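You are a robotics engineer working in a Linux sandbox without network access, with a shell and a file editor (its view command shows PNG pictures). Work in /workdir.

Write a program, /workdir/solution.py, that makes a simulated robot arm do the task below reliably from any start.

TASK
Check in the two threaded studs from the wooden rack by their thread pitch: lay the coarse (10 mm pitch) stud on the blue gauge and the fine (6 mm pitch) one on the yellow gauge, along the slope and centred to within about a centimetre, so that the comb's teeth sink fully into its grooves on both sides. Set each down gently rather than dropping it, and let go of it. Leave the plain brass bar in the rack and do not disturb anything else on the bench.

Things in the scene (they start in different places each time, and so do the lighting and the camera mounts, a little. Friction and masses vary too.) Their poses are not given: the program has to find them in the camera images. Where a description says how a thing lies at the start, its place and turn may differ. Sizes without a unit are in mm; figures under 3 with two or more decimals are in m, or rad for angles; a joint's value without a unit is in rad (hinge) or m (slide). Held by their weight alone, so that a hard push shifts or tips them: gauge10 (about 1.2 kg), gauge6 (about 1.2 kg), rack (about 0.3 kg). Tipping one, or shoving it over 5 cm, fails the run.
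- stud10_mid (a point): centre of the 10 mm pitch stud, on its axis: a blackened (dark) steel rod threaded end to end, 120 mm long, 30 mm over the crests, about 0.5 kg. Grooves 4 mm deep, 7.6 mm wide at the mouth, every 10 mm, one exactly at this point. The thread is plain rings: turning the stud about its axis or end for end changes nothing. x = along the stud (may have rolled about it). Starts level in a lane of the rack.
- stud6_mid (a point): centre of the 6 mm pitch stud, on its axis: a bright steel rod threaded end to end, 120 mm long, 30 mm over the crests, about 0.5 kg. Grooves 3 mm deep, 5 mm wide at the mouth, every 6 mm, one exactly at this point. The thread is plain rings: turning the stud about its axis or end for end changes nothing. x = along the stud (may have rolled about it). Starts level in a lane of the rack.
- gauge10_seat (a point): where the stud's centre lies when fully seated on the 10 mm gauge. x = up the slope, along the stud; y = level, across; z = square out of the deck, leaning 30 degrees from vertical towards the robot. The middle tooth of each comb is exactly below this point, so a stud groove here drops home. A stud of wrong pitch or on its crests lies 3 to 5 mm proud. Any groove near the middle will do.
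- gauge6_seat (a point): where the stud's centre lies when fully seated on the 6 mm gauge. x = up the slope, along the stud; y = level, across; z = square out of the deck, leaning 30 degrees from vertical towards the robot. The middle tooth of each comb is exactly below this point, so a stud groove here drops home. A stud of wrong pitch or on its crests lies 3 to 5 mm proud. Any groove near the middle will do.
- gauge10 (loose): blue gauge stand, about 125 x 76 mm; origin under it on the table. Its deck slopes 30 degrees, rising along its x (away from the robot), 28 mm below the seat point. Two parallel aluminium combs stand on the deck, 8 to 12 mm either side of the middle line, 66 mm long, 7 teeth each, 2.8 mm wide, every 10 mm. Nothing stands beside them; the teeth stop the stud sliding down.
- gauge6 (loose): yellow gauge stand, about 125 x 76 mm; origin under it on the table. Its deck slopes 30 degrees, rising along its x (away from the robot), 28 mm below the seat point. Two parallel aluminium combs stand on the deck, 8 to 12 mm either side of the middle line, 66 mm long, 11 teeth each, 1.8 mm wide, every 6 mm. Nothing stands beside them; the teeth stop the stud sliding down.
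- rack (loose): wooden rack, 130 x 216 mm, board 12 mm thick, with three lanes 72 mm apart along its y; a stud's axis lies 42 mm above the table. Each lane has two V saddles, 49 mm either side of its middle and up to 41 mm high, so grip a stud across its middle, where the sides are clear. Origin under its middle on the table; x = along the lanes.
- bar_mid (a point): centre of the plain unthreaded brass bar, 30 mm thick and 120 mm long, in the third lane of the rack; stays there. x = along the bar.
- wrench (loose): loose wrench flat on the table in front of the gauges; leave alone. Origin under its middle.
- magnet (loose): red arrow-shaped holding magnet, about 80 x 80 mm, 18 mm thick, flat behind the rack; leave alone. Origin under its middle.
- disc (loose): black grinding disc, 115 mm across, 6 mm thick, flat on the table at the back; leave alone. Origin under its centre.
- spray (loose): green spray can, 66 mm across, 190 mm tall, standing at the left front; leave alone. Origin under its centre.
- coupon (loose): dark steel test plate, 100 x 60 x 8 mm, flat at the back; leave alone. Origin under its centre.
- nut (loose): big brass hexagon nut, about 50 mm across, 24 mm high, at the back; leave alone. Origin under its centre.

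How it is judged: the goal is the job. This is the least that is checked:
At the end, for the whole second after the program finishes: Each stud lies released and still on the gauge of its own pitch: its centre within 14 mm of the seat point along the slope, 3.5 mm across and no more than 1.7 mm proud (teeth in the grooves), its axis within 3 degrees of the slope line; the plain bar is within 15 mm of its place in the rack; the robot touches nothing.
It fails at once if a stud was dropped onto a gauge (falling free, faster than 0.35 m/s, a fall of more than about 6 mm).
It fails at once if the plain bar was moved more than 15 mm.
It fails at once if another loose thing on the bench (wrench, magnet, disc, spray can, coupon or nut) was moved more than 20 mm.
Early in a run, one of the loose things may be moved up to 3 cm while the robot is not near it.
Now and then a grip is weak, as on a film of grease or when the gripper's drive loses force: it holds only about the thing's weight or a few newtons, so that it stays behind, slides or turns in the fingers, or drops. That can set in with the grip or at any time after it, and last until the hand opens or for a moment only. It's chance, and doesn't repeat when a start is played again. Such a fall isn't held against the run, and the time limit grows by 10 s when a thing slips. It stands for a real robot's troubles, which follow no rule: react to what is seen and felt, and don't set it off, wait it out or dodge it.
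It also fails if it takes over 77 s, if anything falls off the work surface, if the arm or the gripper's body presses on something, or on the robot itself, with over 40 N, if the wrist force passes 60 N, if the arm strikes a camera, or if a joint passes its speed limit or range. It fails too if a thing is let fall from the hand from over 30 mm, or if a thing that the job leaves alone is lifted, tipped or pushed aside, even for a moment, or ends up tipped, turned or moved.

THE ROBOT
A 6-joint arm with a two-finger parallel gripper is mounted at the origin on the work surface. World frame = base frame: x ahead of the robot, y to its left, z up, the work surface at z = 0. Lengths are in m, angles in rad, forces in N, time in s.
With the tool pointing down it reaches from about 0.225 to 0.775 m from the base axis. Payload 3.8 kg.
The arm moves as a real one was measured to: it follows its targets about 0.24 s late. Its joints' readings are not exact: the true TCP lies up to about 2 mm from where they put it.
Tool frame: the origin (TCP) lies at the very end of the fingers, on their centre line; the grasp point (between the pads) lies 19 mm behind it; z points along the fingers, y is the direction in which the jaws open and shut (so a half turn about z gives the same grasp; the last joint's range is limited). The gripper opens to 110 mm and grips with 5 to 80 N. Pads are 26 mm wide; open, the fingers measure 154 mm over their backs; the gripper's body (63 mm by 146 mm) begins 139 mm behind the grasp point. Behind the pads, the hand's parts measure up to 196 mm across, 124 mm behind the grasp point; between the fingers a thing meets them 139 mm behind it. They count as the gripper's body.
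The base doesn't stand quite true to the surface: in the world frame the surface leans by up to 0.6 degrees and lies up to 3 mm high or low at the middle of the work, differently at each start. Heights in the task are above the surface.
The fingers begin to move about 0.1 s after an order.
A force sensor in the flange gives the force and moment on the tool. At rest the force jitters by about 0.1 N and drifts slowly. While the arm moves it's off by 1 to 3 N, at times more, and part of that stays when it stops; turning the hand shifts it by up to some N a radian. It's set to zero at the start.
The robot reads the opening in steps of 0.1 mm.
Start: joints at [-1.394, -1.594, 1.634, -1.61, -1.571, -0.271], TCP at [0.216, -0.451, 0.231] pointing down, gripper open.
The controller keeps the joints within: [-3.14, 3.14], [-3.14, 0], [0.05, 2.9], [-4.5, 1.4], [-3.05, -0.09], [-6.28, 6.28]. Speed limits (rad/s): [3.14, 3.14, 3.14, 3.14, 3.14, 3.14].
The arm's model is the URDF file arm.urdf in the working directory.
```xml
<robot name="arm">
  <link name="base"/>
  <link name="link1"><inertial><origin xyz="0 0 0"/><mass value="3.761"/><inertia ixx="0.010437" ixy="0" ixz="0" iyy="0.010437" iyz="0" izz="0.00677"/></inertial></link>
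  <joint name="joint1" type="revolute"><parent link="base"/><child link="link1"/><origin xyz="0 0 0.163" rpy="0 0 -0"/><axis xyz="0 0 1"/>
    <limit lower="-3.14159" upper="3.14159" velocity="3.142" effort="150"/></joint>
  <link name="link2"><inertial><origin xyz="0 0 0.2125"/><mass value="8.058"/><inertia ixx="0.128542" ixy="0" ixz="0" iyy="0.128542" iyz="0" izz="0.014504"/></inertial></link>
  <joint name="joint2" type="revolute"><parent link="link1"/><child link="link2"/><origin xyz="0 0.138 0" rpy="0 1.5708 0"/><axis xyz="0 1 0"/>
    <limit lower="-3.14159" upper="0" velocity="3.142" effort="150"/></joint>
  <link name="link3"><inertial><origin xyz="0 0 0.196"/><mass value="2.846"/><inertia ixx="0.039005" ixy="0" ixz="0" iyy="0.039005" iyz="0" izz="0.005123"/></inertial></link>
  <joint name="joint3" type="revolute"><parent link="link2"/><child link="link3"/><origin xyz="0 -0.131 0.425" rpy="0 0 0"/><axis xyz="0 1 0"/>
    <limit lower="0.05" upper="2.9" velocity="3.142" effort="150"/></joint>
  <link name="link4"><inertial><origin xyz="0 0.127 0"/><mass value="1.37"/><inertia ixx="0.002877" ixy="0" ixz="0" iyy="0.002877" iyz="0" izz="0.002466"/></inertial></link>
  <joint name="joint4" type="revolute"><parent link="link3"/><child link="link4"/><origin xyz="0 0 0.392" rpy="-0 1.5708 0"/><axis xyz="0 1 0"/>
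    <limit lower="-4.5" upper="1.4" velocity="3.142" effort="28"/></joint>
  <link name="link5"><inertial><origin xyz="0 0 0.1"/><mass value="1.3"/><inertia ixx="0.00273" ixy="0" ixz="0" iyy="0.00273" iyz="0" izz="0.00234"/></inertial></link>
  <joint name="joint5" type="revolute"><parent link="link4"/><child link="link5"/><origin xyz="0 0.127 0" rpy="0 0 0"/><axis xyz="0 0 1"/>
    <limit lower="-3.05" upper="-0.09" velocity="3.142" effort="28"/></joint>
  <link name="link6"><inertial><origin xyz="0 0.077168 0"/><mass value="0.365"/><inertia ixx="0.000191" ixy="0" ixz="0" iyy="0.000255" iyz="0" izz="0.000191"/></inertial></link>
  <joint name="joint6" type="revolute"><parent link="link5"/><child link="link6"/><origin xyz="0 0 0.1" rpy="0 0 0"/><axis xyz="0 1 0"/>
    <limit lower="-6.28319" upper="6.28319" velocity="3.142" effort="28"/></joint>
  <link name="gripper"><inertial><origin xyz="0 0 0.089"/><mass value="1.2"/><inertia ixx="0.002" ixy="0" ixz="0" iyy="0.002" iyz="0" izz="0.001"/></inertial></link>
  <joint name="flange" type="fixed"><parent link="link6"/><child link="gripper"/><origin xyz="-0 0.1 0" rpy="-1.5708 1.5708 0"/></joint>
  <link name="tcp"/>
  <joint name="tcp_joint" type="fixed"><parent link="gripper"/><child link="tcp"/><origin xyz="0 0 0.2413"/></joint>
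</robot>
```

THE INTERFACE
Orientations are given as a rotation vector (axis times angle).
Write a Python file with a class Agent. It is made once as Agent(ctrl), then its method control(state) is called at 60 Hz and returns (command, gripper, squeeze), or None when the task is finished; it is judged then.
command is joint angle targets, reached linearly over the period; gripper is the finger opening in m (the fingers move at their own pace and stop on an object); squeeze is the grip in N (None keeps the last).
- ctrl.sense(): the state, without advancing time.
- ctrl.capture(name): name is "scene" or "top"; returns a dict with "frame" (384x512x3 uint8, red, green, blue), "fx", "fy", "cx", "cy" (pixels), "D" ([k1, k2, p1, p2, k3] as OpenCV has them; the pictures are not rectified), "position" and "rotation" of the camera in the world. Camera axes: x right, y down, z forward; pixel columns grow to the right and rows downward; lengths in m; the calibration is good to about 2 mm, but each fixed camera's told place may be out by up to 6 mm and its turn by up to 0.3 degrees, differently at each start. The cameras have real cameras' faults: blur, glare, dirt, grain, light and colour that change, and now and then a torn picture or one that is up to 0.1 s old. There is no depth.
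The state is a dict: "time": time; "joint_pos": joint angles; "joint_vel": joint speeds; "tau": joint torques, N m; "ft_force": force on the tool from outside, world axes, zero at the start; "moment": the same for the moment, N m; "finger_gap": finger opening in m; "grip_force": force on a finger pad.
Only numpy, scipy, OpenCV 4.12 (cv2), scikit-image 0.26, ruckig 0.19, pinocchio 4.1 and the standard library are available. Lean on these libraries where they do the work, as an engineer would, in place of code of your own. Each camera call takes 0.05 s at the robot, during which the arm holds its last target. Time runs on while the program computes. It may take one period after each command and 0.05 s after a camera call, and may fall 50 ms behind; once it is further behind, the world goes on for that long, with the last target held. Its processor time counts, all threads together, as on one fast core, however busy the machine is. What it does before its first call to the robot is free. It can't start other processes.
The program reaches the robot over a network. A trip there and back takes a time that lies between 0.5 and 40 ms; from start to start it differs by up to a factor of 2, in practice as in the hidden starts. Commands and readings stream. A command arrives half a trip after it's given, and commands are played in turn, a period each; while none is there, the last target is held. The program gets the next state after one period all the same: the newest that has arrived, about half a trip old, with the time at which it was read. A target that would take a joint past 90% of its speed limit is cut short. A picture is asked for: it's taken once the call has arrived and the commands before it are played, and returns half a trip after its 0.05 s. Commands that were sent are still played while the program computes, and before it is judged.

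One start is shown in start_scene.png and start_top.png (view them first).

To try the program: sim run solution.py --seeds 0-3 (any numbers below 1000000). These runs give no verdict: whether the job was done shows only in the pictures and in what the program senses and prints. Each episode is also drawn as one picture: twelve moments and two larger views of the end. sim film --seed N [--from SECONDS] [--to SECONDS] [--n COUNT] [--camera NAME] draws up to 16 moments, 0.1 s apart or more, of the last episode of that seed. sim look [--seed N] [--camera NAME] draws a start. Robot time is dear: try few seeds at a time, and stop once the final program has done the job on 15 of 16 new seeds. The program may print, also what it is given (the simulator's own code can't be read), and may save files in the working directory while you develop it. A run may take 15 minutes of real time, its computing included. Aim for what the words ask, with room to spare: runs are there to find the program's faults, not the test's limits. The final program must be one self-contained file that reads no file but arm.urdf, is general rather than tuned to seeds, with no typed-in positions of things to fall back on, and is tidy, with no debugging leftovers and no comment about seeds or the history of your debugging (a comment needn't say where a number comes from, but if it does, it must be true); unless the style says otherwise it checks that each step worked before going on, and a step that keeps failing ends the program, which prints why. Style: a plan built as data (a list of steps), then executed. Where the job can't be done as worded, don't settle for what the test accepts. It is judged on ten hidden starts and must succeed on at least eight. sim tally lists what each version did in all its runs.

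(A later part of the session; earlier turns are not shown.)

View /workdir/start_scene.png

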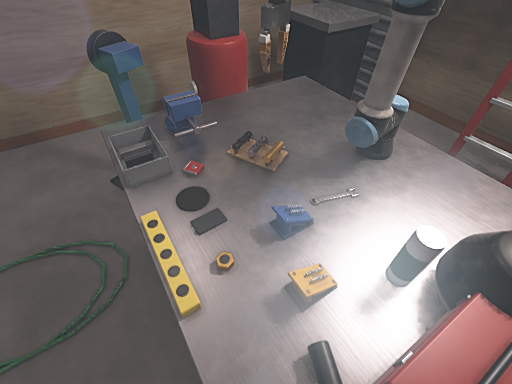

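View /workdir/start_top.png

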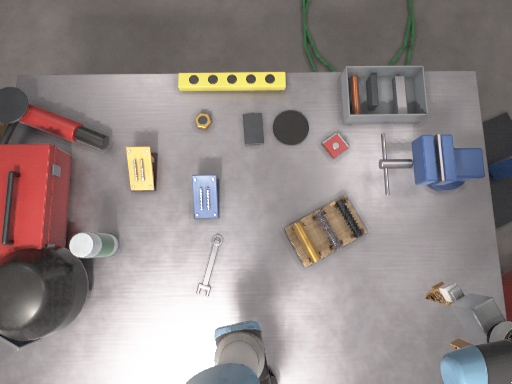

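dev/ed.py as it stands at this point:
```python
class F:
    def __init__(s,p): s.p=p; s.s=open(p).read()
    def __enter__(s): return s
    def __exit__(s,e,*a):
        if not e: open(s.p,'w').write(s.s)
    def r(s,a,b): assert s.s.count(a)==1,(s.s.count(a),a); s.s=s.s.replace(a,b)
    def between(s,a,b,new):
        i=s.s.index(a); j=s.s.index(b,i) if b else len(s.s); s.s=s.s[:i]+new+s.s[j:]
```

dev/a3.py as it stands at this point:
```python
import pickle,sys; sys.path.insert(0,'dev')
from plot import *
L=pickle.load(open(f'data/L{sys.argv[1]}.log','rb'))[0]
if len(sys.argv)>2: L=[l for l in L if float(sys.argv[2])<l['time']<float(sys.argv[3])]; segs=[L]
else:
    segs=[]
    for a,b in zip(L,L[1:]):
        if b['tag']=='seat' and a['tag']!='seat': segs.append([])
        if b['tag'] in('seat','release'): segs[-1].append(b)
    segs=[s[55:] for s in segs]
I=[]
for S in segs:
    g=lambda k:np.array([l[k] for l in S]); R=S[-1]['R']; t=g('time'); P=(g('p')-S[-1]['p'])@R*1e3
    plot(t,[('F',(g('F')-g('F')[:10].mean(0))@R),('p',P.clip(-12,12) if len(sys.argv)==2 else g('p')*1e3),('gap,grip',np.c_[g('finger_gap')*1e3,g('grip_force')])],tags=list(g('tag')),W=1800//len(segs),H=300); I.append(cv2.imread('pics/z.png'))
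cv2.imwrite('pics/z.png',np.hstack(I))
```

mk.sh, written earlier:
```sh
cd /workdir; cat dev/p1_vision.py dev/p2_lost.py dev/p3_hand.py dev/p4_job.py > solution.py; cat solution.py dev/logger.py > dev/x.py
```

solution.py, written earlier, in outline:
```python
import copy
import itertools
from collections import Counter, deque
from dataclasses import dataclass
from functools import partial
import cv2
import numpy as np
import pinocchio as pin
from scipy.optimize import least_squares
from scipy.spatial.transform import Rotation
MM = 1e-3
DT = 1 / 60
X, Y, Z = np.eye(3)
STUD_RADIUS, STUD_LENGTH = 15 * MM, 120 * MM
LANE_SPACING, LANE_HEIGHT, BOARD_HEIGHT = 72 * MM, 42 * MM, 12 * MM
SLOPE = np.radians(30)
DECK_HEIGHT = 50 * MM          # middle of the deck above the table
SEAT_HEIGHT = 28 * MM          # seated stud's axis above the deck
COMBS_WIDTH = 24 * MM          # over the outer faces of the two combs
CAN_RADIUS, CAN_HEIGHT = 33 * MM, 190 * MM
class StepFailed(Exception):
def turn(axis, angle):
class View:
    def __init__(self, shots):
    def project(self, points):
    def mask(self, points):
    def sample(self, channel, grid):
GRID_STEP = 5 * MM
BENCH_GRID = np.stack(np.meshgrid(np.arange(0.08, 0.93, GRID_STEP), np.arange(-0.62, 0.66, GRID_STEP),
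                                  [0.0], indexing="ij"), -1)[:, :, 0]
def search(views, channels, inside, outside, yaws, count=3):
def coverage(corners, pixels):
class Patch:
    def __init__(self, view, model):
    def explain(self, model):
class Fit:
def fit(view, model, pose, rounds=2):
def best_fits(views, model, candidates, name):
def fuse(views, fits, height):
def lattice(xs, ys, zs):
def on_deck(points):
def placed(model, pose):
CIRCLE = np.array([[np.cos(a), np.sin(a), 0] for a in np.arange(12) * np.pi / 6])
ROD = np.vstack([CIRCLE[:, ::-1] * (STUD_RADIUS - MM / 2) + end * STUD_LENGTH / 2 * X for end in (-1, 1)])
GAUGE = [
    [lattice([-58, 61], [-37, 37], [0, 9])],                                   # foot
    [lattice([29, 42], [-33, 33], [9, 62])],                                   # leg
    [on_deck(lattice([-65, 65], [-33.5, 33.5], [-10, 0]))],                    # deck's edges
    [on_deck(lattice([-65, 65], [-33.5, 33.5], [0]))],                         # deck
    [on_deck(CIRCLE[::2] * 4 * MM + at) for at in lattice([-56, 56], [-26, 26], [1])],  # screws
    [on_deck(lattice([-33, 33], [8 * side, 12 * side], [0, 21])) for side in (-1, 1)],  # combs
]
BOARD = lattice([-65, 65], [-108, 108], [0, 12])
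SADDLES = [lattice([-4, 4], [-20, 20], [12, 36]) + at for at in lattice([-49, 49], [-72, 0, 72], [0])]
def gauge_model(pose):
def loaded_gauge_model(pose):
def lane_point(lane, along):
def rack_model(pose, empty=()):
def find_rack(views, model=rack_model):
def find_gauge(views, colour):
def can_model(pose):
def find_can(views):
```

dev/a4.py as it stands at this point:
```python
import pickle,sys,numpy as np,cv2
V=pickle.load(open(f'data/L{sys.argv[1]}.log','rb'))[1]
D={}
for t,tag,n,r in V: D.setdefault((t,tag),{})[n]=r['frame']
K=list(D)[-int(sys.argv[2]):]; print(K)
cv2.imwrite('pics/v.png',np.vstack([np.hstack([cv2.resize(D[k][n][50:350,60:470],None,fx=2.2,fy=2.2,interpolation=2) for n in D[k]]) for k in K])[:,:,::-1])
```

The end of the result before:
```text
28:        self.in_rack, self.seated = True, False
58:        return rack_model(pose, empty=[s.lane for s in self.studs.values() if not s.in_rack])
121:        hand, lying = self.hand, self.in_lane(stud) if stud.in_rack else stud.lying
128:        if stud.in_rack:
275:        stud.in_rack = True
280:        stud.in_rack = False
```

```bash
cd /workdir; cat > /tmp/e.py <<'E'
import sys; sys.path.insert(0,'dev')
from ed import F
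with F('dev/p4_job.py') as f:
    f.r('''            if hand.grip_is_firm():
''','''            if hand.grip_is_firm():
                stud.in_rack = False
''')
    f.r('''        stud.in_rack = True
''','''        untouched, stud.in_rack = stud.in_rack, True
''')
    f.r("if all(lane_is","if untouched or all(lane_is")
with F('dev/logger.py') as f:
    f.r("if stud.in_rack else","if stud.in_rack or stud.lying is None else")
E
python3 /tmp/e.py; sh dev/mk.sh;  sim run dev/x.py --seeds 9,29,48,43
```

```text
seed 9: ran (42.14 s, 1.7 s of it while the program computed)
  peaks (forces smoothed over 0.04 s; joint_speed as a share of its limit): {'wrist_N': 15.19, 'joint_speed': 0.75}
  printed:
    feel_gauge (coarse stud) failed: the gauge has been moved
    [7.5] recover [ 531.34 -378.65   42.57] [ 0.73 -0.68  0.  ] 0.030000000000000002
    [14.9] feel_gauge off [ 0.   -2.18  1.19] skew 0
    [21.9] pick off [ 0.01 -1.99  1.52] gap 26.1 17.9
    carry (coarse stud) failed: the gauge has been moved
    [28.8] recover [ 530.43 -379.62   42.57] [ 0.73 -0.68  0.  ] 0.030000000000000002
    [28.8] pick off [-181.   -266.17  207.02] gap 27.0 18.0
    carry (coarse stud) failed: the gauge has been moved
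    [36.4] recover [ 530.43 -379.62   42.57] [ 0.73 -0.68  0.  ] 0.030000000000000002
    [36.4] pick off [-181.02 -266.13  207.01] gap 27.0 18.0
    carry (coarse stud) failed: the gauge has been moved
    Stopping: carry (coarse stud) failed 3 times.
    log 41973 g 3.4/10.4/0.28 g 7.4/-2.2/0.40 g 3.5/10.9/0.40 g 0.6/-0.2/-0.01 r 0.2/-0.0/0.03 r 0.1/-0.0/-0.00 g 0.3/0.0/0.02 g 0.1/0.0/0.01 g 5.3/1.0/0.09 g 6.1/1.3/-0.01 g 5.9/1.4/-0.01 g 5.3/0.6/0.10 g 5.9/0.9/-0.00 g 5.7/0.8/-0.00 g 5.2/0.8/0.09
seed 29: ran (56.05 s, 1.26 s of it while the program computed)
  peaks (forces smoothed over 0.04 s; joint_speed as a share of its limit): {'wrist_N': 6.07, 'joint_speed': 0.64}
  printed:
    feel_gauge (coarse stud) failed: the gauge has been moved
    [6.4] recover [ 623.96 -121.08   42.35] [0.92 0.4  0.  ] 0.030000000000000002
    [13.0] feel_gauge off [0.01 2.9  3.53] skew 6
    [19.3] pick off [0.01 0.2  2.15] gap 26.1 17.9
    [26.4] seat at [-0.68  0.06 -0.56]
    blue gauge: the stud's top is felt -0.5 mm from fully seated
    [34.9] feel_gauge off [0.01 2.85 2.03] skew 18
    [41.4] pick off [0.   0.11 1.19] gap 26.1 17.9
    [48.2] seat at [ 0.39  0.58 -0.47]
    yellow gauge: the stud's top is felt -1.0 mm from fully seated
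    blue gauge: the stud is seen -2.5 mm from the centre
    yellow gauge: the stud is seen -2.1 mm from the centre
    Done: both studs are seated on their gauges.
    log 41994 g 15.1/-6.6/0.32 g 14.4/-0.1/0.23 g 14.1/-4.1/0.33 g 0.3/0.2/0.01 r 0.0/-0.0/-0.00 r 0.1/-0.1/-0.01 g 0.1/0.0/0.01 g 0.0/0.1/0.01 g 0.1/-0.0/0.01 g 0.1/-0.0/-0.00 r 0.3/-0.1/-0.00 r 0.2/-0.0/0.00 g 0.1/0.1/0.01 g 0.2/0.0/0.00
seed 48: ran (49.68 s, 0.92 s of it while the program computed)
  peaks (forces smoothed over 0.04 s; joint_speed as a share of its limit): {'wrist_N': 6.97, 'joint_speed': 0.69}
  printed:
    [7.2] feel_gauge off [0.01 5.93 0.53] skew 18
    [13.6] pick off [ 0.02 -3.47 -1.44] gap 26.5 17.9
    [22.4] seat at [-2.4   1.74 -7.65]
    seat (coarse stud) failed: the stud did not meet the combs
    [25.7] recover [ 518.72 -152.09   42.06] [ 0.97 -0.23  0.  ] 0.030000000000000002
    [25.7] pick off [-226.11 -359.54  207.54] gap 26.5 18.0
    [35.4] seat at [-2.98  1.42 -7.65]
    seat (coarse stud) failed: the stud did not meet the combs
    [38.8] recover [ 518.72 -152.09   42.06] [ 0.97 -0.23  0.  ] 0.030000000000000002
    [38.8] pick off [-226.11 -359.54  207.54] gap 26.5 18.0
    [48.3] seat at [-3.    1.43 -7.63]
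    seat (coarse stud) failed: the stud did not meet the combs
    Stopping: seat (coarse stud) failed 3 times.
    log 40485 g 0.1/-0.1/0.11 r 0.1/-0.0/-0.01 r 0.3/0.2/0.02 g 13.4/0.1/0.07 g 0.2/0.3/0.25 g 0.1/-0.0/0.03 g 1.5/-0.5/0.29 g 13.6/0.3/0.06 g 1.8/-0.9/0.19 g 1.5/-0.8/0.27 g 13.5/0.3/0.06 g 1.2/0.4/0.20 g 0.7/0.0/0.27
seed 43: ran (54.06 s, 1.5 s of it while the program computed)
  peaks (forces smoothed over 0.04 s; joint_speed as a share of its limit): {'wrist_N': 6.31, 'joint_speed': 0.6}
  printed:
    feel_gauge (coarse stud) failed: the gauge has been moved
    [6.8] recover [575.18 -66.23  42.19] [0.95 0.31 0.  ] 0.030000000000000002
    [13.4] feel_gauge off [ 0.   -2.02  5.02] skew 0
    [19.3] pick off [0.02 1.53 3.32] gap 26.1 18.0
    [25.4] seat at [ 2.44  0.18 -0.54]
    blue gauge: the stud's top is felt +0.0 mm from fully seated
    [33.6] feel_gauge off [ 0.01 -1.88  4.03] skew 0
    [39.7] pick off [0.01 1.3  3.97] gap 26.1 18.0
    [46.6] seat at [ 4.8   0.35 -0.32]
    yellow gauge: the stud's top is felt +0.0 mm from fully seated
    blue gauge: the stud is seen -2.3 mm from the centre
    yellow gauge: the stud is seen -1.6 mm from the centre
    Done: both studs are seated on their gauges.
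    log 39251 g 14.6/-3.0/0.06 g 10.5/-3.0/0.40 g 15.0/-4.1/0.06 g 0.6/-0.1/-0.01 r 0.7/-0.0/0.07 r 0.4/0.4/0.05 g 1.8/0.7/0.44 g 0.3/0.4/0.01 g 0.2/-0.1/0.02 g 0.4/0.4/-0.05 g 0.3/0.4/0.04 r 0.5/0.1/-0.03 r 2.3/-0.5/-0.03 g 0.2/0.2/0.01 g 0.5/0.5/0.03
seed 9 drawn, picture: /workdir/pics/film_31_9.png
seed 29 drawn, picture: /workdir/pics/film_31_29.png
seed 43 drawn, picture: /workdir/pics/film_31_43.png
seed 48 drawn, picture: /workdir/pics/film_31_48.png
4 run
```

```bash
cd /workdir; cat > dev/crops.py <<'E'
import pickle,sys; sys.path.insert(0,'.')
from solution import *
R=[]
for a in sys.argv[1:]:
    k,x,y=a.split(','); D={}
    for t,tag,n,r in pickle.load(open(f'data/L{k}.log','rb'))[1]: D.setdefault(n,{}).setdefault((round(t,1),tag),[]).append(r)
    for n in D:
        T=[]
        for kk,r in D[n].items():
            V=View(r); u,v=V.project(np.array([float(x),float(y),.05])).astype(int)
            T.append(cv2.putText(cv2.resize(V.image.clip(0,255).astype(np.uint8)[v-40:v+40,u-40:u+40],(240,240),interpolation=2),str(kk),(0,12),0,.4,(0,255,0)))
        R.append(np.hstack((T+[T[0]*0]*10)[:8]))
cv2.imwrite('pics/v.png',np.vstack(R)[:,:,::-1])
E
python3 dev/crops.py 41973,.57,.36 41973,.58,-.32 40485,.5,.31; python3 dev/a3.py 41973 10 30; cp pics/z.png pics/z2.png;  python3 dev/a3.py 40485 3.5 8
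```

View /workdir/pics/v.png

View /workdir/pics/z2.png

View /workdir/pics/z.png

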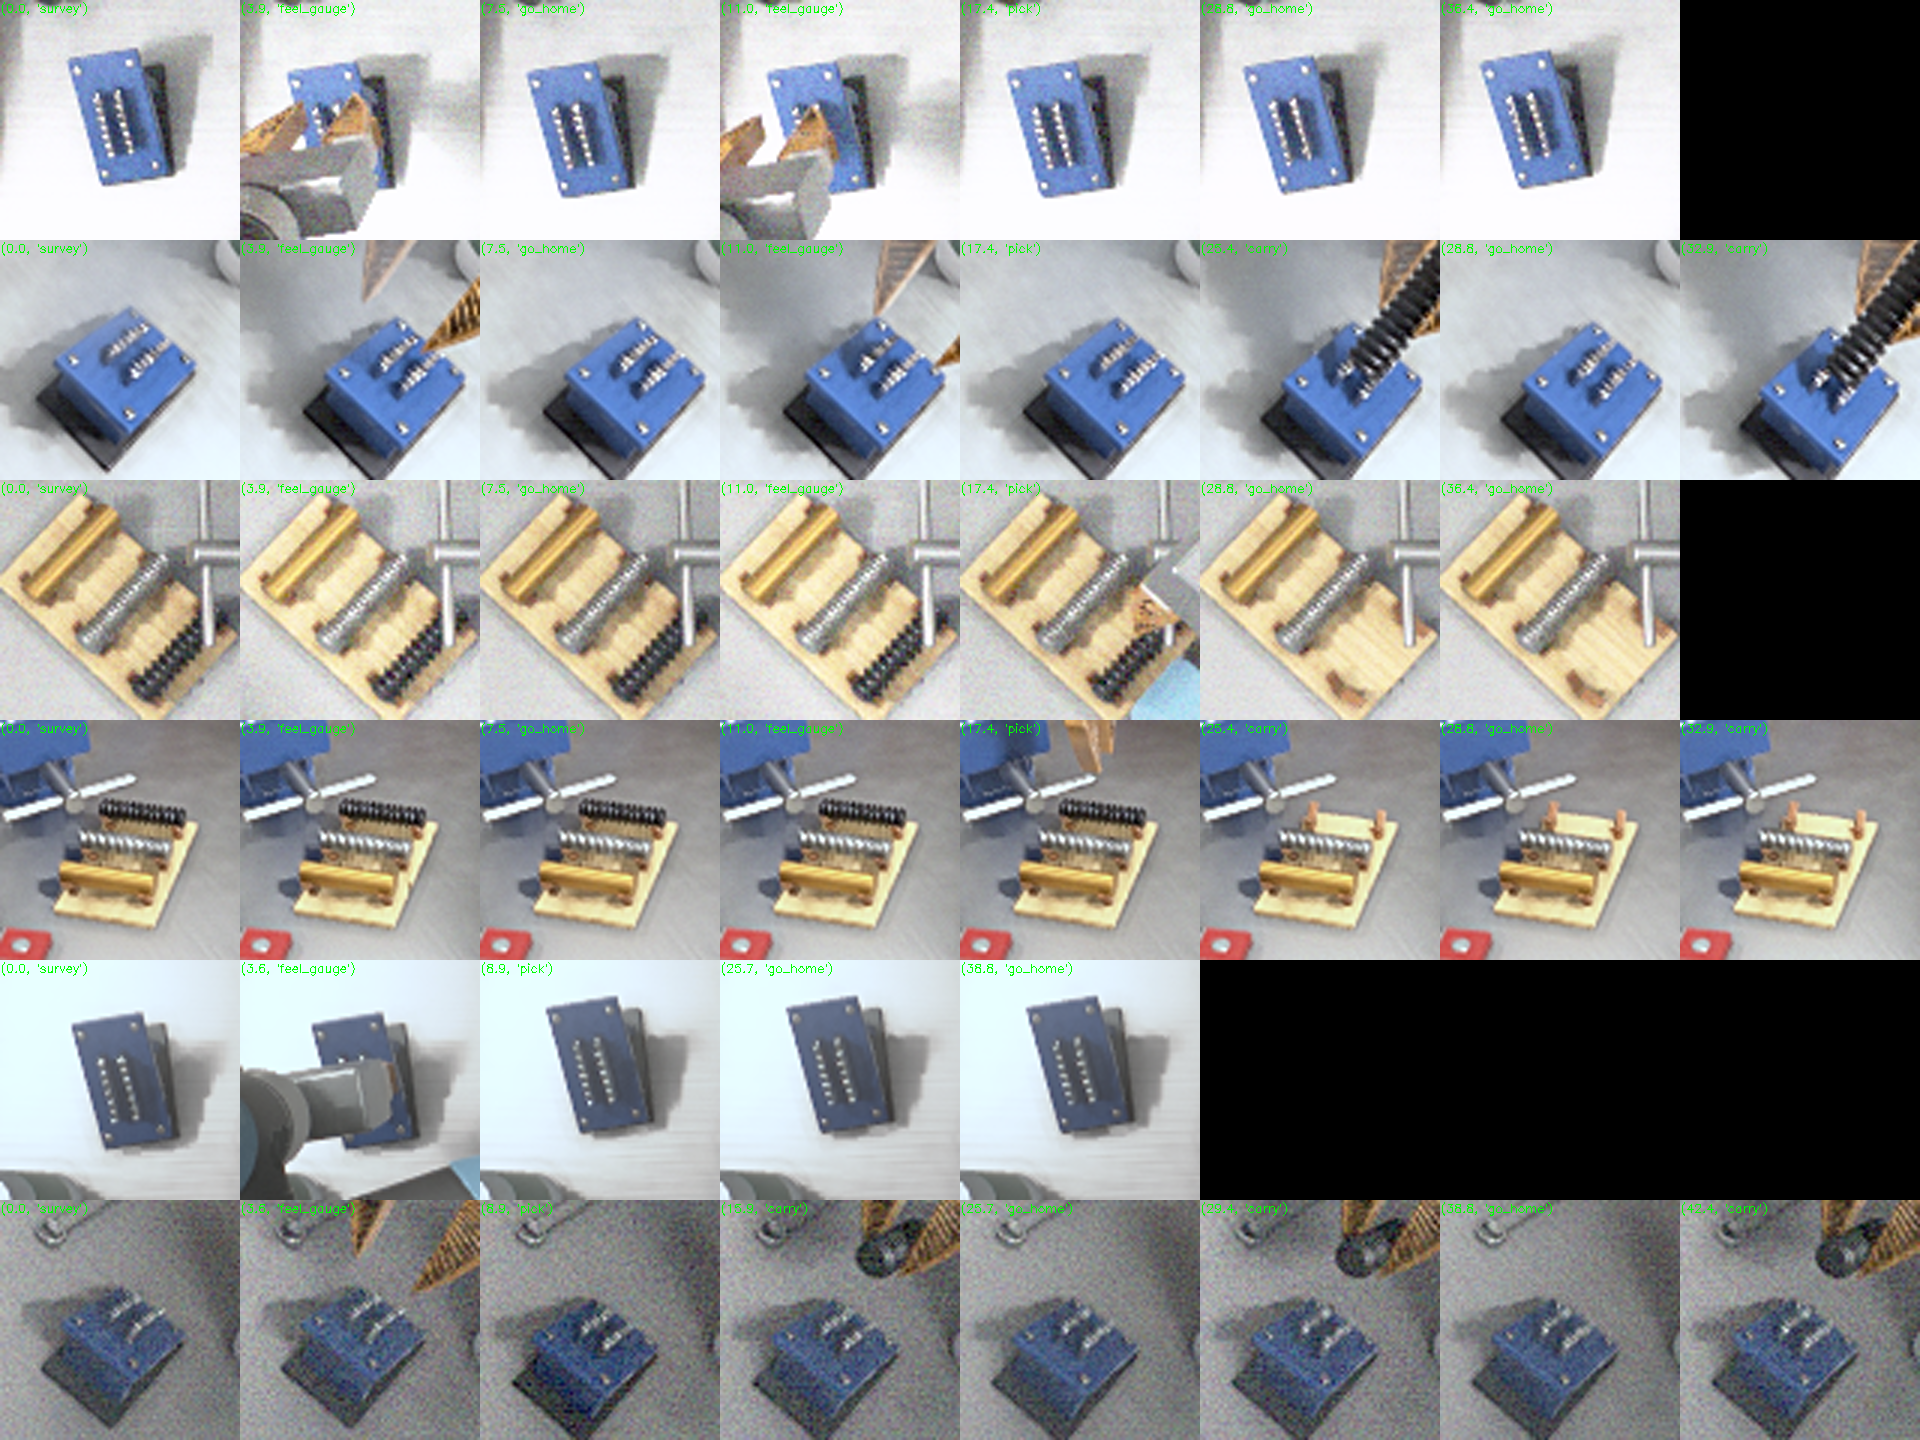

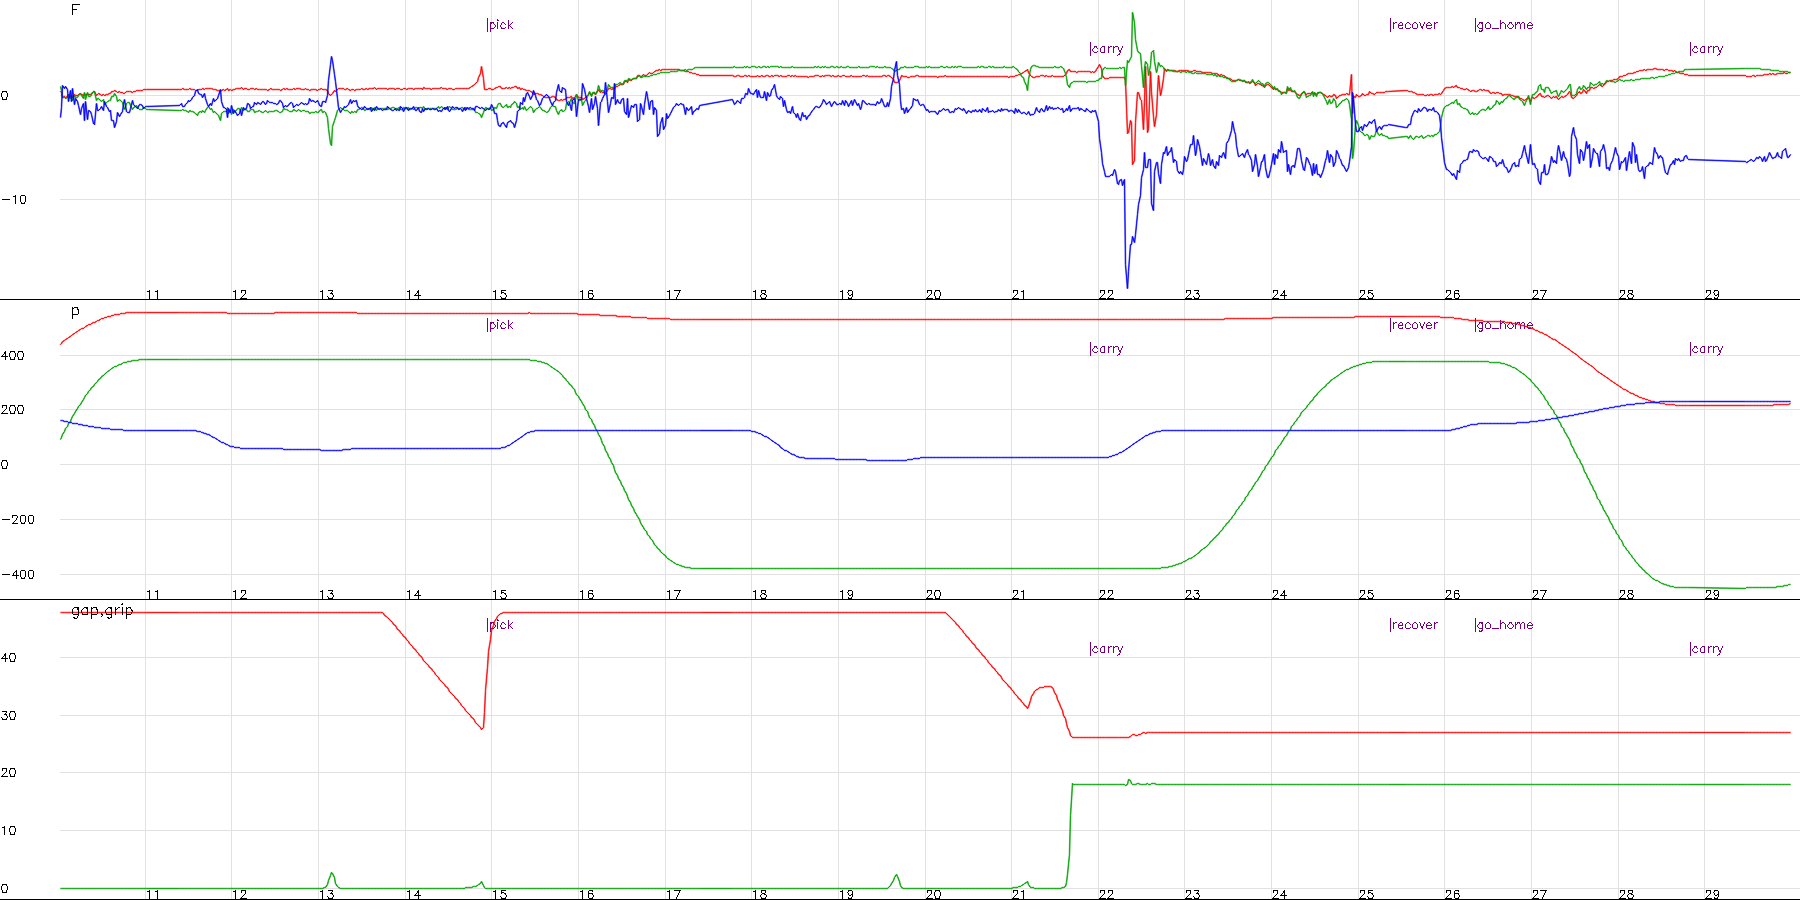

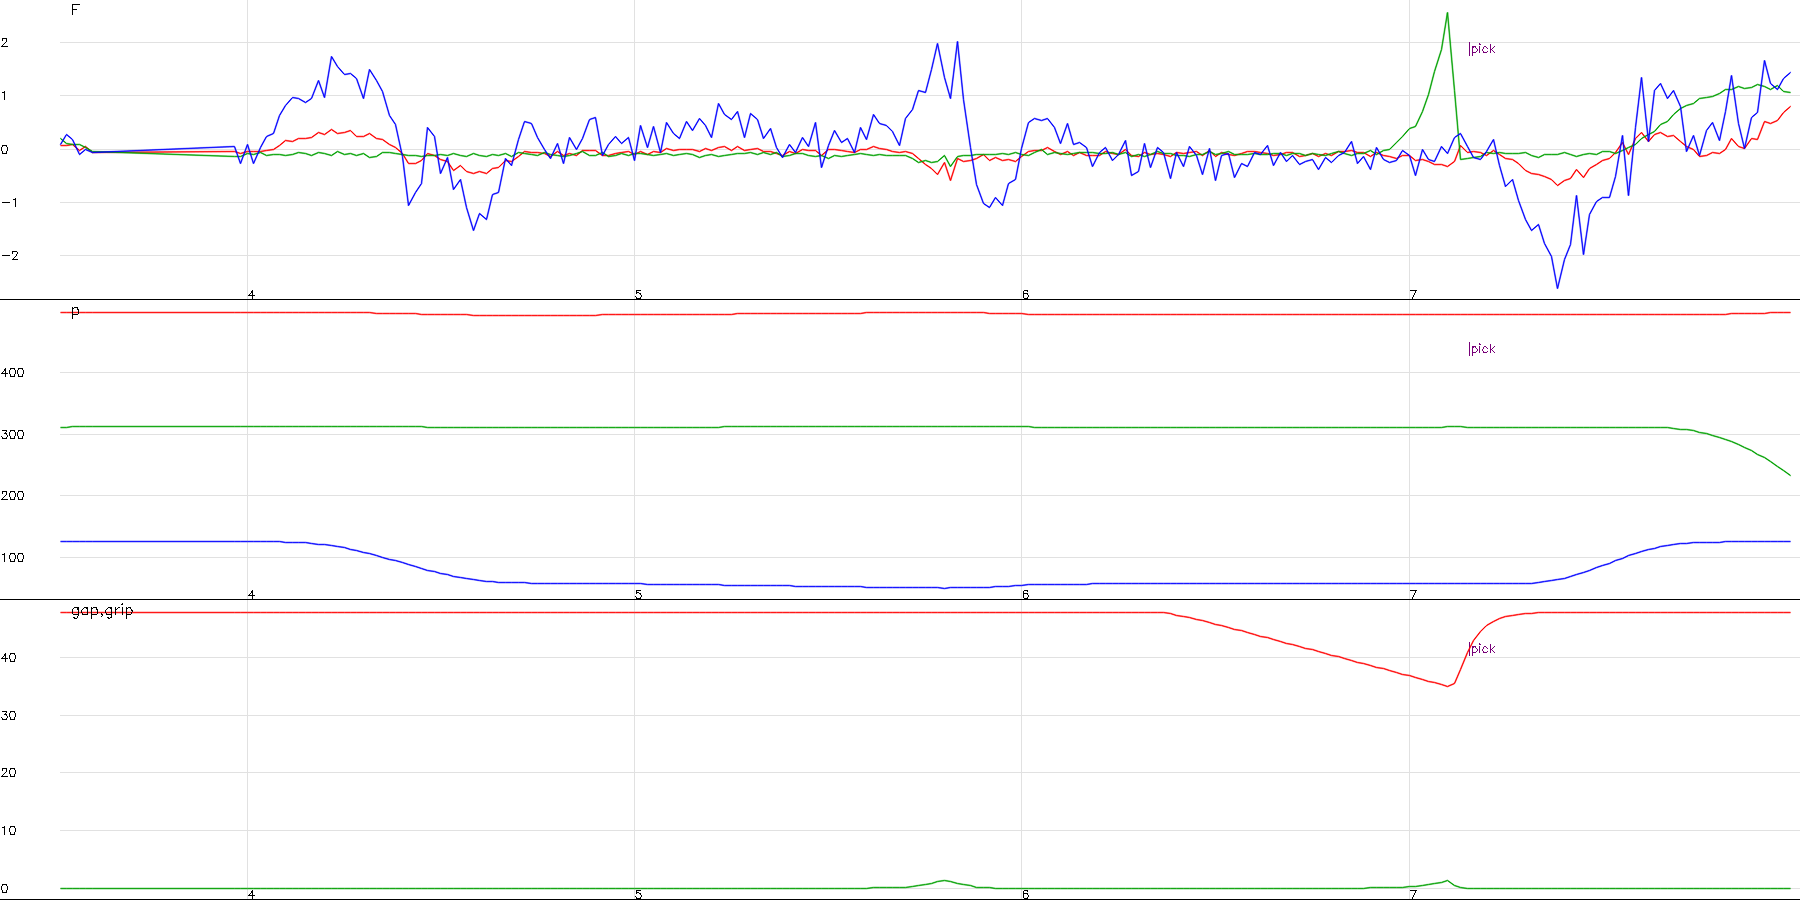

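```bash
cd /workdir; cat > dev/e2.py <<'E'

class Agent:
    def __init__(s,c): s.c=c; s.q=c.sense()['joint_pos']; s.n=0; s.o=None; s.ev=[]
    def control(s,st):
        if st['time']>s.n:
            s.n+=.5; f=cv2.GaussianBlur(s.c.capture('top')['frame'].astype(np.float32),(0,0),1.5); y=((f[...,0]-f[...,2])/(f.mean(2)+20))[100:280,90:400]
            if s.o is not None:
                d=np.argwhere(abs(y-s.o)>.2)
                if len(d)>15: s.ev.append((round(st['time'],1),len(d),(d.mean(0)+[100,90]).round().tolist()))
            s.o=y
        if st['time']>9: print(s.ev); return None
        return s.q,.11,None
E
cat dev/p1_vision.py dev/e2.py > dev/y.py; sim run dev/y.py --seeds 3,48,0,1,4,5,6,7 | grep -E '^ +\['
cat > dev/vice.py <<'E'
import pickle,sys; sys.path.insert(0,'.')
from solution import *
R=[]
for s in (1,4,9,7):
    d=pickle.load(open(f'data/s{s}.pkl','rb')); T=[]
    for n in('top','scene'):
        V=View(d[n])
        for z in(.085,.12):
            g=np.stack(np.meshgrid(.85-np.arange(440)*1e-3,-.3-np.arange(440)*1e-3,[z],indexing='ij'),-1)[:,:,0]
            im=V.sample(V.image,g).clip(0,255).astype(np.uint8); im[::50,::3]=(0,255,0); im[::3,::50]=(0,255,0); T.append(im)
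    R.append(np.hstack(T))
cv2.imwrite('pics/v.png',np.vstack(R)[:,:,::-1])
E
python3 dev/vice.py
```

View /workdir/pics/v.png

```text
    []
    []
    []
    []
    []
    []
    [(0.5, 35, [140.0, 297.0]), (5.5, 16, [130.0, 282.0]), (6.5, 18, [125.0, 283.0]), (7.0, 18, [158.0, 254.0]), (8.5, 42, [125.0, 317.0])]
    []
```

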